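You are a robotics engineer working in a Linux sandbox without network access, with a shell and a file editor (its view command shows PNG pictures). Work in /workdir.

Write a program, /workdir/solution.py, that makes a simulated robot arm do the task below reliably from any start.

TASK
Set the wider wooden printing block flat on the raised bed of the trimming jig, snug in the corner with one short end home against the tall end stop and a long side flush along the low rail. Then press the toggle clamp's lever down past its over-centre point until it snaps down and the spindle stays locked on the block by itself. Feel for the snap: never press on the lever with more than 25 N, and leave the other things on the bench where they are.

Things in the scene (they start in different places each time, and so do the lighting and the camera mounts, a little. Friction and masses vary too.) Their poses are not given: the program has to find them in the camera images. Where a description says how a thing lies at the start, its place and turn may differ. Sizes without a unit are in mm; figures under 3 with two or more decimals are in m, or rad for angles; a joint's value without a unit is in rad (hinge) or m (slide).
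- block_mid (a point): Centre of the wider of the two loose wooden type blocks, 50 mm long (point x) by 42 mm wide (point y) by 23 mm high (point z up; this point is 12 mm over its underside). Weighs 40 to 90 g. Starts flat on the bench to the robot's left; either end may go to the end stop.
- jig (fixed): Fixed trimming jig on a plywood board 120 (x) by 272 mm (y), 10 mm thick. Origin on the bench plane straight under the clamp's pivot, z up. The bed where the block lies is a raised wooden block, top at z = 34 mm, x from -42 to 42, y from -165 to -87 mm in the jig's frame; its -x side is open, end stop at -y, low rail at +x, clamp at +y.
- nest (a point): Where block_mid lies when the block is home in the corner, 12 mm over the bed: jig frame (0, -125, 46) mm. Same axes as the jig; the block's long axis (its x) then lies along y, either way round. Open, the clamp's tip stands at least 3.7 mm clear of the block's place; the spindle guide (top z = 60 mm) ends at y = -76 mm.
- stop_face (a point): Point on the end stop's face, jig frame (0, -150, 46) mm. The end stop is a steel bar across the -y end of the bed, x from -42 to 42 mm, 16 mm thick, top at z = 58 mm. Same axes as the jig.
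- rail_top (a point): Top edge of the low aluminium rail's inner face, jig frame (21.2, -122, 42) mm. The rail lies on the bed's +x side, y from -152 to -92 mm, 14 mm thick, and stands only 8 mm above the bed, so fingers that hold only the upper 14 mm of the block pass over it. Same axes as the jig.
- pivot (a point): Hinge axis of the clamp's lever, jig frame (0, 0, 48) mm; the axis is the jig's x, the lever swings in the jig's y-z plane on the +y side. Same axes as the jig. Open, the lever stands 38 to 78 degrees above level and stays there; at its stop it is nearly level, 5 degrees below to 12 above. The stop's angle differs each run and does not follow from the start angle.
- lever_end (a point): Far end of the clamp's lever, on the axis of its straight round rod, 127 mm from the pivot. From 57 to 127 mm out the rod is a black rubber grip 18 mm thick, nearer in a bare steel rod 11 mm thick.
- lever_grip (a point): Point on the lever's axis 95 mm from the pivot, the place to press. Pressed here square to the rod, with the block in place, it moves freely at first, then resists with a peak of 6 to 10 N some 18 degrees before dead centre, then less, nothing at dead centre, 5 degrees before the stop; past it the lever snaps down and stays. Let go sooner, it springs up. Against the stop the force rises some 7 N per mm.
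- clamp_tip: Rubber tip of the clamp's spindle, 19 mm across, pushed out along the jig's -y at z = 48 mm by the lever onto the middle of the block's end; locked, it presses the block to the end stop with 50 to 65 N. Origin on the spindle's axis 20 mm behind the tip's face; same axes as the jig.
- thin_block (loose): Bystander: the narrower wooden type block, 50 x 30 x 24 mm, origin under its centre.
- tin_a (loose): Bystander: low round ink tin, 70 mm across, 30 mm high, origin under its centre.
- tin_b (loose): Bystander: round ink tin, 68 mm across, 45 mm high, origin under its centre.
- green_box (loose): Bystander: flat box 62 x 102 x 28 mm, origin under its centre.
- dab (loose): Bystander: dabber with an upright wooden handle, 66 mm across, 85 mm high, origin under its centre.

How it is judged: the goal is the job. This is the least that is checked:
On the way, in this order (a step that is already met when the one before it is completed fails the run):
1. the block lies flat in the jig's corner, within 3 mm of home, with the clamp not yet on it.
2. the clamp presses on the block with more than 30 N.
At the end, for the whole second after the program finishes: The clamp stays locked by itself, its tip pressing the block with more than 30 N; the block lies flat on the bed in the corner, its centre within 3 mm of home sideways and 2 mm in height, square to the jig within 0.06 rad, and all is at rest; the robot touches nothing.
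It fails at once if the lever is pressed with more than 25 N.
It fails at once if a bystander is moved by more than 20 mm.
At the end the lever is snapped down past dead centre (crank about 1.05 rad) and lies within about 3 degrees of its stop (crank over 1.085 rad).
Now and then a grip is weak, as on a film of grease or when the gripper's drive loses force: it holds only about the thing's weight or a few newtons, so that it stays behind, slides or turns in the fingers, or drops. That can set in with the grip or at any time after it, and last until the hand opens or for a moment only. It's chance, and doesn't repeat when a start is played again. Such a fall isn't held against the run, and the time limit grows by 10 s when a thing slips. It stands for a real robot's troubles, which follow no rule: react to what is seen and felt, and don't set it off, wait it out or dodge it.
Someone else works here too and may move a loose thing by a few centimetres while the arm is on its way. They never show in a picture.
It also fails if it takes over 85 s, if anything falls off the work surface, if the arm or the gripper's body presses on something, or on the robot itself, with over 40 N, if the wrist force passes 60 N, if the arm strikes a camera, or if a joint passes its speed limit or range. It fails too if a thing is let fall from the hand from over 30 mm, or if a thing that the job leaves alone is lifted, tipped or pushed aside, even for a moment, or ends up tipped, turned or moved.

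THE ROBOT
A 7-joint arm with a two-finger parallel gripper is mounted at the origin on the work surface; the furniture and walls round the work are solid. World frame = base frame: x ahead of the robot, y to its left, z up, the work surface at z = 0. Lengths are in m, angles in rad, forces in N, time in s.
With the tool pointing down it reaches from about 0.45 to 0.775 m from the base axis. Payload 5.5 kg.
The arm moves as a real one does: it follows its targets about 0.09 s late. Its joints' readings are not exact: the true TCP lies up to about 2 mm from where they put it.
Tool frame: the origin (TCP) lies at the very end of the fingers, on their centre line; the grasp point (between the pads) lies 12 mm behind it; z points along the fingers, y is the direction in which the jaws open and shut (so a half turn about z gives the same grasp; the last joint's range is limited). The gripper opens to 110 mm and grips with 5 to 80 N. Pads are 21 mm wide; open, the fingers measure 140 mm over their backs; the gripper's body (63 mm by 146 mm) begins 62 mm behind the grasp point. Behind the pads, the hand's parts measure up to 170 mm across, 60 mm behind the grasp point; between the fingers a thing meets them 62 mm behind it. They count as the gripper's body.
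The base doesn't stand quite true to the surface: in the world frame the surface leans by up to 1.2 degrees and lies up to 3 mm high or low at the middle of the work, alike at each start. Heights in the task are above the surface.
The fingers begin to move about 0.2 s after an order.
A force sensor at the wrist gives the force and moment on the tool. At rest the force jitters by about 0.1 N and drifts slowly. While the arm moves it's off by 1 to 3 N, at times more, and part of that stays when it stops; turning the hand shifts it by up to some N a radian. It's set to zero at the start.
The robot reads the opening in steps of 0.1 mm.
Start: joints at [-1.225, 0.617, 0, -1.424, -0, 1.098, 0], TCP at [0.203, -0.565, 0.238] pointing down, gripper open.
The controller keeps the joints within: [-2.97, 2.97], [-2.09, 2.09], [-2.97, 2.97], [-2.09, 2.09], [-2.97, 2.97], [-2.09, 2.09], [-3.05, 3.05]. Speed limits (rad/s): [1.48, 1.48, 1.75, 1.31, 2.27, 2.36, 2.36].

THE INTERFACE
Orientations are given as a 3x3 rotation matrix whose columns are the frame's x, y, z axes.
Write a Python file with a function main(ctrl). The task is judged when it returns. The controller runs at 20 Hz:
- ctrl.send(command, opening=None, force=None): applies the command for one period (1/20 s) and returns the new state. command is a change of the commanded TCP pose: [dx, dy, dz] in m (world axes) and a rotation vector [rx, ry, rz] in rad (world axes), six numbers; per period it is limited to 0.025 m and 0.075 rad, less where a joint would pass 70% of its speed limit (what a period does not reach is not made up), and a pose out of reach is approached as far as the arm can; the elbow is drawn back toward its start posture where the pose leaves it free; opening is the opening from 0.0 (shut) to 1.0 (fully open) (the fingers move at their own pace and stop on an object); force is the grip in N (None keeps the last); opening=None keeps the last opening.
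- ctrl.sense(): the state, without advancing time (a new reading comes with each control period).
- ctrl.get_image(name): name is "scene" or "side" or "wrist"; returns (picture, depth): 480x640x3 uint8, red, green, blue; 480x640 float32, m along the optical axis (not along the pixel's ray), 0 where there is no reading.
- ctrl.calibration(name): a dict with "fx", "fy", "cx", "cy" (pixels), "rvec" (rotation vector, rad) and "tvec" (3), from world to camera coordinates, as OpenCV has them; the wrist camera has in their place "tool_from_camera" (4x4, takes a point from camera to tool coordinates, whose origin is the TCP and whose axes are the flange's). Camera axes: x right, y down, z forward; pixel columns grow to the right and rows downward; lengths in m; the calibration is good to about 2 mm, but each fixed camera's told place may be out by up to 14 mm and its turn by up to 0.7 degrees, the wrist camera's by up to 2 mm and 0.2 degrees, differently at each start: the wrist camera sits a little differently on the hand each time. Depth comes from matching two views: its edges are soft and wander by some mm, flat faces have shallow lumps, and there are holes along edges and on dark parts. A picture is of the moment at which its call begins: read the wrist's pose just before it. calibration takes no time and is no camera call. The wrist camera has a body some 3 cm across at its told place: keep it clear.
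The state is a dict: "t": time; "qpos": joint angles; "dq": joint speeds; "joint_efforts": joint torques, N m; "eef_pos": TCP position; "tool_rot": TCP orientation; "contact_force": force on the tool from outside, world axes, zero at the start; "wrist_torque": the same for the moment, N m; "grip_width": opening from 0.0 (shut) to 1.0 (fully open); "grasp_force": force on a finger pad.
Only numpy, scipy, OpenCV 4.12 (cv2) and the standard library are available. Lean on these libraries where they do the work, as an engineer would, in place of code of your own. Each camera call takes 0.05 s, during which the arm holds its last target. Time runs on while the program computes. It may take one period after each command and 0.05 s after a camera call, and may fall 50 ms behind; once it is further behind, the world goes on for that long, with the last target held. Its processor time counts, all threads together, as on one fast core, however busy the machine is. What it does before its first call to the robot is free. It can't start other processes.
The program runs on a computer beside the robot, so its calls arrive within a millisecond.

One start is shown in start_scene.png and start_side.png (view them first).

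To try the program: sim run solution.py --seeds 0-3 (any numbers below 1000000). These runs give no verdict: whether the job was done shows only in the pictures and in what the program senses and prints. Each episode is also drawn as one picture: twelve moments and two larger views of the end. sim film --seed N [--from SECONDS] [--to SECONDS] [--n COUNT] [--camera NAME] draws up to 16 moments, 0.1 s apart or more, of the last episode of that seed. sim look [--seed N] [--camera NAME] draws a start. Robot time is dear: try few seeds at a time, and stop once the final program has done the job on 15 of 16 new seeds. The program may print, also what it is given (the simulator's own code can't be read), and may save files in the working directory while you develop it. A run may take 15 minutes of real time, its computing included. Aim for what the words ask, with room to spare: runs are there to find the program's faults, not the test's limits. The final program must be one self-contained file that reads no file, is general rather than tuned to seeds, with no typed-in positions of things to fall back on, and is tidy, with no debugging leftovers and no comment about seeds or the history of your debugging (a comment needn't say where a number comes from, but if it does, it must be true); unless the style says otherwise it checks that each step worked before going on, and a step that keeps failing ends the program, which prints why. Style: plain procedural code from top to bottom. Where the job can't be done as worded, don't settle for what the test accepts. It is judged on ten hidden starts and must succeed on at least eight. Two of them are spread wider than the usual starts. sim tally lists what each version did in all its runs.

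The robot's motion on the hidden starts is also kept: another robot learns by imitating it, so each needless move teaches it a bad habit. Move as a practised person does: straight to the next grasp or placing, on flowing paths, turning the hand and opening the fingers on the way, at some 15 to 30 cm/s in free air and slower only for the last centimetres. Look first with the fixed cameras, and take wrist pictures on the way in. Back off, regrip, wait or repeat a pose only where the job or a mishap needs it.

View /workdir/start_scene.png

View /workdir/start_side.png

```bash
cd /workdir; ls -la; sim --help; sim run --help; sim look --help; sim film --help; nproc; python3 -V
```

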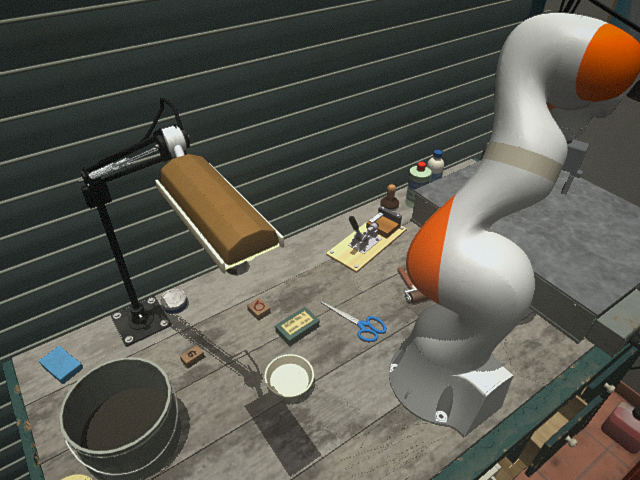

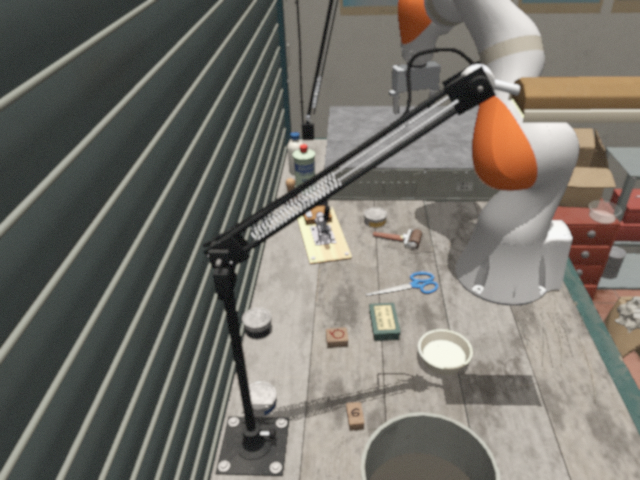

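```text
total 1076
drwxr-xr-x  3 agent agent   4096 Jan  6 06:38 .
drwxr-xr-x 23 root  root    4096 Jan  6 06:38 ..
drwxr-xr-x  2 agent agent   4096 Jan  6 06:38 pics
-rw-r--r--  1 agent agent 587350 Jan  1  1970 start_scene.png
-rw-r--r--  1 agent agent 496758 Jan  1  1970 start_side.png
usage: sim [-h] {run,look,film,tally} ...

positional arguments:
  {run,look,film,tally}

options:
  -h, --help            show this help message and exit
usage: sim run [-h] [--seeds SEEDS] [--film] program

positional arguments:
  program

options:
  -h, --help     show this help message and exit
  --seeds SEEDS
  --film
usage: sim look [-h] [--seed SEED] [--camera CAMERA]

options:
  -h, --help       show this help message and exit
  --seed SEED
  --camera CAMERA
usage: sim film [-h] [--seed SEED] [--from START] [--to STOP] [--n N]
                [--camera CAMERA]

options:
  -h, --help       show this help message and exit
  --seed SEED
  --from START
  --to STOP
  --n N
  --camera CAMERA
4
Python 3.13.15
```

```bash
cd /workdir; for s in 0 1 2 3 4 5; do sim look --seed $s; done; sim look --seed 0 --camera wrist; ls pics; python3 -c "import cv2,scipy,numpy;print(cv2.__version__)"; python3 -c "import matplotlib"
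```

```text
picture: /workdir/pics/look_1.png
picture: /workdir/pics/look_2.png
picture: /workdir/pics/look_3.png
picture: /workdir/pics/look_4.png
picture: /workdir/pics/look_5.png
picture: /workdir/pics/look_6.png
picture: /workdir/pics/look_7.png
look_1.png
look_2.png
look_3.png
look_4.png
look_5.png
look_6.png
look_7.png
4.12.0
Traceback (most recent call last):
  File "<string>", line 1, in <module>
    import matplotlib
ModuleNotFoundError: No module named 'matplotlib'
```

```bash
cd /workdir; python3 -c "
import cv2,numpy as np
I=[cv2.imread(f'pics/look_{i}.png') for i in range(1,8)]
print([i.shape for i in I])
cv2.imwrite('m.png',np.vstack([np.hstack(I[0:3]),np.hstack(I[3:6])]))"
```

View /workdir/m.png

View /workdir/pics/look_7.png

```text
[(480, 640, 3), (480, 640, 3), (480, 640, 3), (480, 640, 3), (480, 640, 3), (480, 640, 3), (480, 640, 3)]
```

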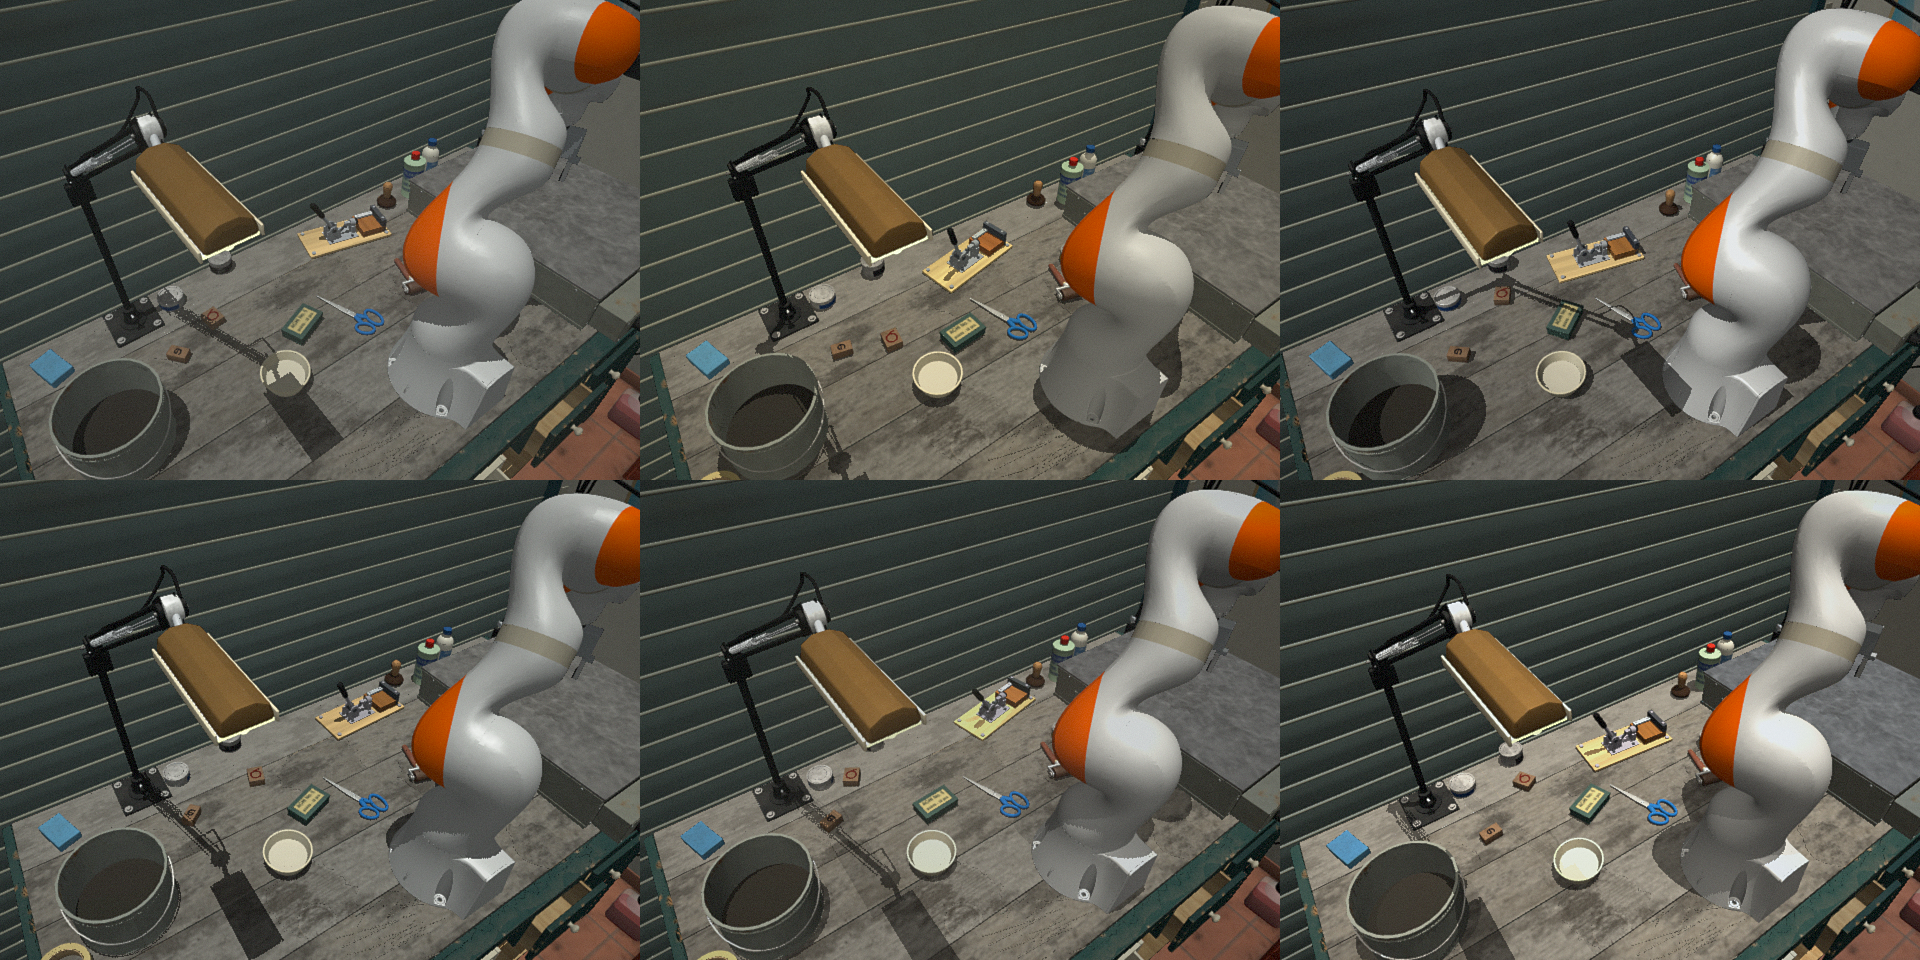

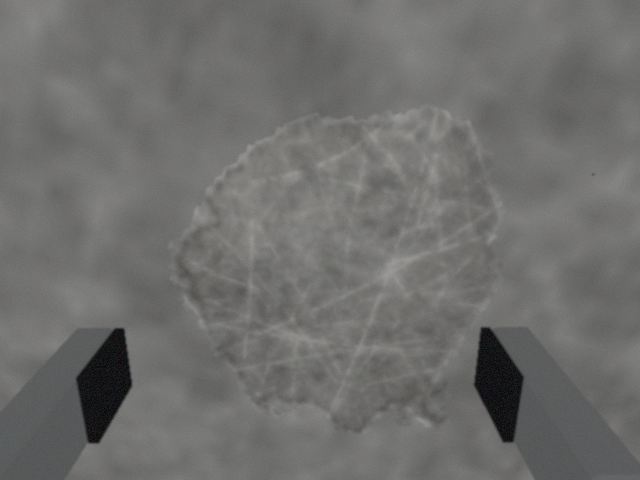

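```bash
cd /workdir; mkdir -p d; cat > cap.py <<'E'
import numpy as np, pickle, os, time
def main(ctrl):
    s=ctrl.sense()
    o={'s':s}
    for n in ('scene','side','wrist'):
        o[n]=(ctrl.get_image(n),ctrl.calibration(n))
    k=len([f for f in os.listdir('d') if f.startswith('st')])
    pickle.dump(o,open(f'd/st{time.time():.3f}.pkl','wb'))
    print(s); print([o[n][1] for n in ('scene','side','wrist')])
E
sim run cap.py --seeds 0-5; ls d
```

```text
seed 0: ran (1.45 s)
  peaks (forces smoothed over 0.04 s; joint_speed as a share of its limit): {'wrist_N': 0.03, 'joint_speed': 0.0}
  printed:
    {'t': 0.0, 'qpos': array([-1.22500124e+00,  6.17299394e-01,  2.54967457e-06, -1.42439894e+00,
            1.21955162e-08,  1.09829534e+00,  2.60979561e-06]), 'dq': array([-0.00237664, -0.00121238, -0.00186557, -0.00023012,  0.00108022,
            0.00349108,  0.00022685]), 'joint_efforts': array([ 9.30327240e-01, -6.06947858e+01, -1.38306242e-02,  2.44998503e+01,
           -5.81654746e-01,  3.89950225e-02,  4.43501929e-03]), 'eef_pos': array([ 0.20337766, -0.56450943,  0.23751099]), 'tool_rot': array([[-3.38943869e-01,  9.40806440e-01,  5.43366680e-04],
           [ 9.40805238e-01,  3.38944305e-01, -1.50382226e-03],
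           [-1.59897671e-03,  1.49088224e-06, -9.99998722e-01]]), 'contact_force': array([0., 0., 0.]), 'wrist_torque': array([-0.00330733, -0.0021393 , -0.00497474]), 'grasp_force': 0.0, 'grip_width': 1.0005339366515835}
    [{'fx': 482.83132636334784, 'fy': 482.83132636334784, 'cx': 312.52268359121877, 'cy': 243.4549627511403, 'rvec': array([ 1.16103599, -2.29695764,  1.02181597]), 'tvec': array([0.2903812 , 0.29742091, 1.15423126])}, {'fx': 529.9548021985684, 'fy': 529.9548021985684, 'cx': 329.141916643721, 'cy': 248.2536810517259, 'rvec': array([ 0.07403319, -2.76521715,  1.44969015]), 'tvec': array([0.44812169, 0.0774924 , 1.41833473])}, {'fx': 497.98256114462566, 'fy': 497.98256114462566, 'cx': 316.87427621225993, 'cy': 241.28673141764082, 'tool_from_camera': array([[-3.90175411e-04,  9.45022812e-01,  3.27004180e-01,
            -8.54684735e-02],
           [-9.99999913e-01, -3.19749824e-04, -2.69123469e-04,
            -4.69849610e-03],
           [-1.49768289e-04, -3.27004256e-01,  9.45022854e-01,
            -1.38654495e-01],
           [ 0.00000000e+00,  0.00000000e+00,  0.00000000e+00,
             1.00000000e+00]])}]
seed 1: ran (1.61 s, 0.16 s of it while the program computed)
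  peaks (forces smoothed over 0.04 s; joint_speed as a share of its limit): {'wrist_N': 0.03, 'joint_speed': 0.0}
  printed:
    {'t': 0.0, 'qpos': array([-1.22499958e+00,  6.17300913e-01,  2.37595261e-07, -1.42440059e+00,
            4.80529958e-07,  1.09829972e+00, -6.67151284e-07]), 'dq': array([-0.00205397, -0.0003929 ,  0.00234434,  0.00167881,  0.00135721,
            0.00181615,  0.00085903]), 'joint_efforts': array([ 9.30977598e-01, -6.06899465e+01, -1.15042044e-02,  2.45056110e+01,
           -5.77343974e-01,  4.08536462e-02,  4.35924913e-03]), 'eef_pos': array([ 0.20337674, -0.56450743,  0.23750948]), 'tool_rot': array([[-3.38946544e-01,  9.40805479e-01,  5.39938896e-04],
           [ 9.40804288e-01,  3.38946974e-01, -1.49702702e-03],
           [-1.59142187e-03,  5.64695153e-07, -9.99998734e-01]]), 'contact_force': array([0., 0., 0.]), 'wrist_torque': array([ 0.00490913, -0.01123185,  0.00332306]), 'grasp_force': 0.0, 'grip_width': 1.0005339366515835}
    [{'fx': 482.83132636334784, 'fy': 482.83132636334784, 'cx': 312.52268359121877, 'cy': 243.4549627511403, 'rvec': array([ 1.21680998, -2.2557739 ,  1.02603355]), 'tvec': array([0.33367993, 0.31942316, 1.13707913])}, {'fx': 529.9548021985684, 'fy': 529.9548021985684, 'cx': 329.141916643721, 'cy': 248.2536810517259, 'rvec': array([ 0.04825047, -2.78252815,  1.44027363]), 'tvec': array([0.44286559, 0.07540227, 1.44356708])}, {'fx': 497.98256114462566, 'fy': 497.98256114462566, 'cx': 316.87427621225993, 'cy': 241.28673141764082, 'tool_from_camera': array([[-3.90175411e-04,  9.45022812e-01,  3.27004180e-01,
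            -8.54683212e-02],
           [-9.99999913e-01, -3.19749824e-04, -2.69123469e-04,
            -4.70091990e-03],
           [-1.49768289e-04, -3.27004256e-01,  9.45022854e-01,
            -1.38655645e-01],
           [ 0.00000000e+00,  0.00000000e+00,  0.00000000e+00,
             1.00000000e+00]])}]
seed 2: ran (1.59 s, 0.14 s of it while the program computed)
  peaks (forces smoothed over 0.04 s; joint_speed as a share of its limit): {'wrist_N': 0.03, 'joint_speed': 0.0}
  printed:
    {'t': 0.0, 'qpos': array([-1.22499735e+00,  6.17300970e-01,  1.30388505e-06, -1.42439910e+00,
           -1.32321801e-06,  1.09830105e+00,  4.37735291e-07]), 'dq': array([ 0.00120548,  0.00048751,  0.00128426, -0.00183879,  0.00108481,
            0.00069024,  0.00017694]), 'joint_efforts': array([ 9.30239937e-01, -6.06943884e+01, -1.87368954e-02,  2.44997975e+01,
           -5.80328973e-01,  3.93234578e-02, -7.99430275e-04]), 'eef_pos': array([ 0.20337824, -0.56450722,  0.23750998]), 'tool_rot': array([[-3.38949193e-01,  9.40804525e-01,  5.39050050e-04],
           [ 9.40803333e-01,  3.38949622e-01, -1.49746292e-03],
           [-1.59153070e-03, -4.23764399e-07, -9.99998734e-01]]), 'contact_force': array([0., 0., 0.]), 'wrist_torque': array([ 0.00123635,  0.0064501 , -0.00351297]), 'grasp_force': 0.0, 'grip_width': 1.0005339366515835}
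    [{'fx': 482.83132636334784, 'fy': 482.83132636334784, 'cx': 312.52268359121877, 'cy': 243.4549627511403, 'rvec': array([ 1.21267614, -2.27029464,  1.02502713]), 'tvec': array([0.29685711, 0.30455711, 1.15687593])}, {'fx': 529.9548021985684, 'fy': 529.9548021985684, 'cx': 329.141916643721, 'cy': 248.2536810517259, 'rvec': array([ 0.05450232, -2.7655777 ,  1.41651929]), 'tvec': array([0.48657911, 0.05720135, 1.43001483])}, {'fx': 497.98256114462566, 'fy': 497.98256114462566, 'cx': 316.87427621225993, 'cy': 241.28673141764082, 'tool_from_camera': array([[-3.90175411e-04,  9.45022812e-01,  3.27004180e-01,
            -8.54682716e-02],
           [-9.99999913e-01, -3.19749824e-04, -2.69123469e-04,
            -4.70228058e-03],
           [-1.49768289e-04, -3.27004256e-01,  9.45022854e-01,
            -1.38656266e-01],
           [ 0.00000000e+00,  0.00000000e+00,  0.00000000e+00,
             1.00000000e+00]])}]
seed 3: ran (1.57 s, 0.12 s of it while the program computed)
  peaks (forces smoothed over 0.04 s; joint_speed as a share of its limit): {'wrist_N': 0.03, 'joint_speed': 0.0}
  printed:
    {'t': 0.0, 'qpos': array([-1.22499896e+00,  6.17300672e-01, -3.52008754e-07, -1.42439929e+00,
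            2.71187824e-06,  1.09829885e+00,  9.60516172e-07]), 'dq': array([ 5.36713111e-05,  9.23003574e-04, -4.73565523e-04, -1.32502958e-03,
            1.57605182e-05, -1.20139646e-03, -1.10818190e-04]), 'joint_efforts': array([ 9.35153071e-01, -6.06923219e+01, -1.62103591e-02,  2.44953781e+01,
           -5.80454785e-01,  4.21322990e-02,  5.36922817e-03]), 'eef_pos': array([ 0.20337761, -0.56450806,  0.2375101 ]), 'tool_rot': array([[-3.38944191e-01,  9.40806325e-01,  5.42308337e-04],
           [ 9.40805131e-01,  3.38944625e-01, -1.49874814e-03],
           [-1.59384423e-03,  2.21448937e-06, -9.99998730e-01]]), 'contact_force': array([0., 0., 0.]), 'wrist_torque': array([-0.00326724, -0.00454205, -0.00694558]), 'grasp_force': 0.0, 'grip_width': 1.0005339366515835}
    [{'fx': 482.83132636334784, 'fy': 482.83132636334784, 'cx': 312.52268359121877, 'cy': 243.4549627511403, 'rvec': array([ 1.25498102, -2.24677458,  1.04357682]), 'tvec': array([0.30757613, 0.33085994, 1.15432738])}, {'fx': 529.9548021985684, 'fy': 529.9548021985684, 'cx': 329.141916643721, 'cy': 248.2536810517259, 'rvec': array([ 0.1387291 , -2.78005263,  1.43477016]), 'tvec': array([0.46131061, 0.0887768 , 1.42928342])}, {'fx': 497.98256114462566, 'fy': 497.98256114462566, 'cx': 316.87427621225993, 'cy': 241.28673141764082, 'tool_from_camera': array([[-3.90175411e-04,  9.45022812e-01,  3.27004180e-01,
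            -8.54677672e-02],
           [-9.99999913e-01, -3.19749824e-04, -2.69123469e-04,
            -4.69947995e-03],
           [-1.49768289e-04, -3.27004256e-01,  9.45022854e-01,
            -1.38655343e-01],
           [ 0.00000000e+00,  0.00000000e+00,  0.00000000e+00,
             1.00000000e+00]])}]
seed 4: ran (1.45 s)
  peaks (forces smoothed over 0.04 s; joint_speed as a share of its limit): {'wrist_N': 0.03, 'joint_speed': 0.0}
  printed:
    {'t': 0.0, 'qpos': array([-1.22499919e+00,  6.17300983e-01,  8.35724308e-07, -1.42439796e+00,
            8.26365740e-07,  1.09829874e+00, -2.63720573e-06]), 'dq': array([-0.00080803, -0.0012784 , -0.00105113,  0.00029029,  0.00086206,
           -0.0003008 , -0.00011654]), 'joint_efforts': array([ 9.31976598e-01, -6.06983049e+01, -1.79787901e-02,  2.45006850e+01,
           -5.82656235e-01,  4.56942752e-02, -1.97174595e-03]), 'eef_pos': array([ 0.20337787, -0.56450861,  0.23751038]), 'tool_rot': array([[-3.38949073e-01,  9.40804566e-01,  5.41760058e-04],
           [ 9.40803370e-01,  3.38949506e-01, -1.50014785e-03],
           [-1.59497525e-03,  1.21596474e-06, -9.99998728e-01]]), 'contact_force': array([0., 0., 0.]), 'wrist_torque': array([ 0.01290084, -0.00926593,  0.01385403]), 'grasp_force': 0.0, 'grip_width': 1.0005339366515835}
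    [{'fx': 482.83132636334784, 'fy': 482.83132636334784, 'cx': 312.52268359121877, 'cy': 243.4549627511403, 'rvec': array([ 1.22201265, -2.2792424 ,  1.0319606 ]), 'tvec': array([0.30976106, 0.32009554, 1.17548613])}, {'fx': 529.9548021985684, 'fy': 529.9548021985684, 'cx': 329.141916643721, 'cy': 248.2536810517259, 'rvec': array([ 0.14796431, -2.77524598,  1.45044471]), 'tvec': array([0.46621621, 0.1133805 , 1.42986473])}, {'fx': 497.98256114462566, 'fy': 497.98256114462566, 'cx': 316.87427621225993, 'cy': 241.28673141764082, 'tool_from_camera': array([[-3.90175411e-04,  9.45022812e-01,  3.27004180e-01,
            -8.54686095e-02],
           [-9.99999913e-01, -3.19749824e-04, -2.69123469e-04,
            -4.70157097e-03],
           [-1.49768289e-04, -3.27004256e-01,  9.45022854e-01,
            -1.38655758e-01],
           [ 0.00000000e+00,  0.00000000e+00,  0.00000000e+00,
             1.00000000e+00]])}]
seed 5: ran (1.45 s)
  peaks (forces smoothed over 0.04 s; joint_speed as a share of its limit): {'wrist_N': 0.03, 'joint_speed': 0.0}
  printed:
    {'t': 0.0, 'qpos': array([-1.22499883e+00,  6.17299225e-01,  4.04636270e-07, -1.42440182e+00,
            1.14130893e-06,  1.09829665e+00, -3.13934459e-06]), 'dq': array([-0.00125235, -0.00225451,  0.0006329 , -0.00026452,  0.0009884 ,
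           -0.00264181, -0.00139589]), 'joint_efforts': array([ 9.33995051e-01, -6.06994802e+01, -1.35435107e-02,  2.44931506e+01,
           -5.83529495e-01,  3.81216297e-02,  6.40985747e-03]), 'eef_pos': array([ 0.20337758, -0.56450767,  0.23751006]), 'tool_rot': array([[-3.38949417e-01,  9.40804443e-01,  5.41783546e-04],
           [ 9.40803247e-01,  3.38949850e-01, -1.50012183e-03],
           [-1.59495874e-03,  1.24629729e-06, -9.99998728e-01]]), 'contact_force': array([0., 0., 0.]), 'wrist_torque': array([-0.00109027,  0.00291831,  0.00467808]), 'grasp_force': 0.0, 'grip_width': 1.0005339366515835}
    [{'fx': 482.83132636334784, 'fy': 482.83132636334784, 'cx': 312.52268359121877, 'cy': 243.4549627511403, 'rvec': array([ 1.20432706, -2.24135267,  1.05522985]), 'tvec': array([0.33222969, 0.34009222, 1.14351125])}, {'fx': 529.9548021985684, 'fy': 529.9548021985684, 'cx': 329.141916643721, 'cy': 248.2536810517259, 'rvec': array([ 0.02704083, -2.78357641,  1.4158295 ]), 'tvec': array([0.45474803, 0.04655064, 1.42817875])}, {'fx': 497.98256114462566, 'fy': 497.98256114462566, 'cx': 316.87427621225993, 'cy': 241.28673141764082, 'tool_from_camera': array([[-3.90175411e-04,  9.45022812e-01,  3.27004180e-01,
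            -8.54682079e-02],
           [-9.99999913e-01, -3.19749824e-04, -2.69123469e-04,
            -4.70064888e-03],
           [-1.49768289e-04, -3.27004256e-01,  9.45022854e-01,
            -1.38655593e-01],
           [ 0.00000000e+00,  0.00000000e+00,  0.00000000e+00,
             1.00000000e+00]])}]
6 run
st1799217655.125.pkl
st1799217655.555.pkl
st1799217655.682.pkl
st1799217656.518.pkl
st1799217664.062.pkl
st1799217664.198.pkl
```

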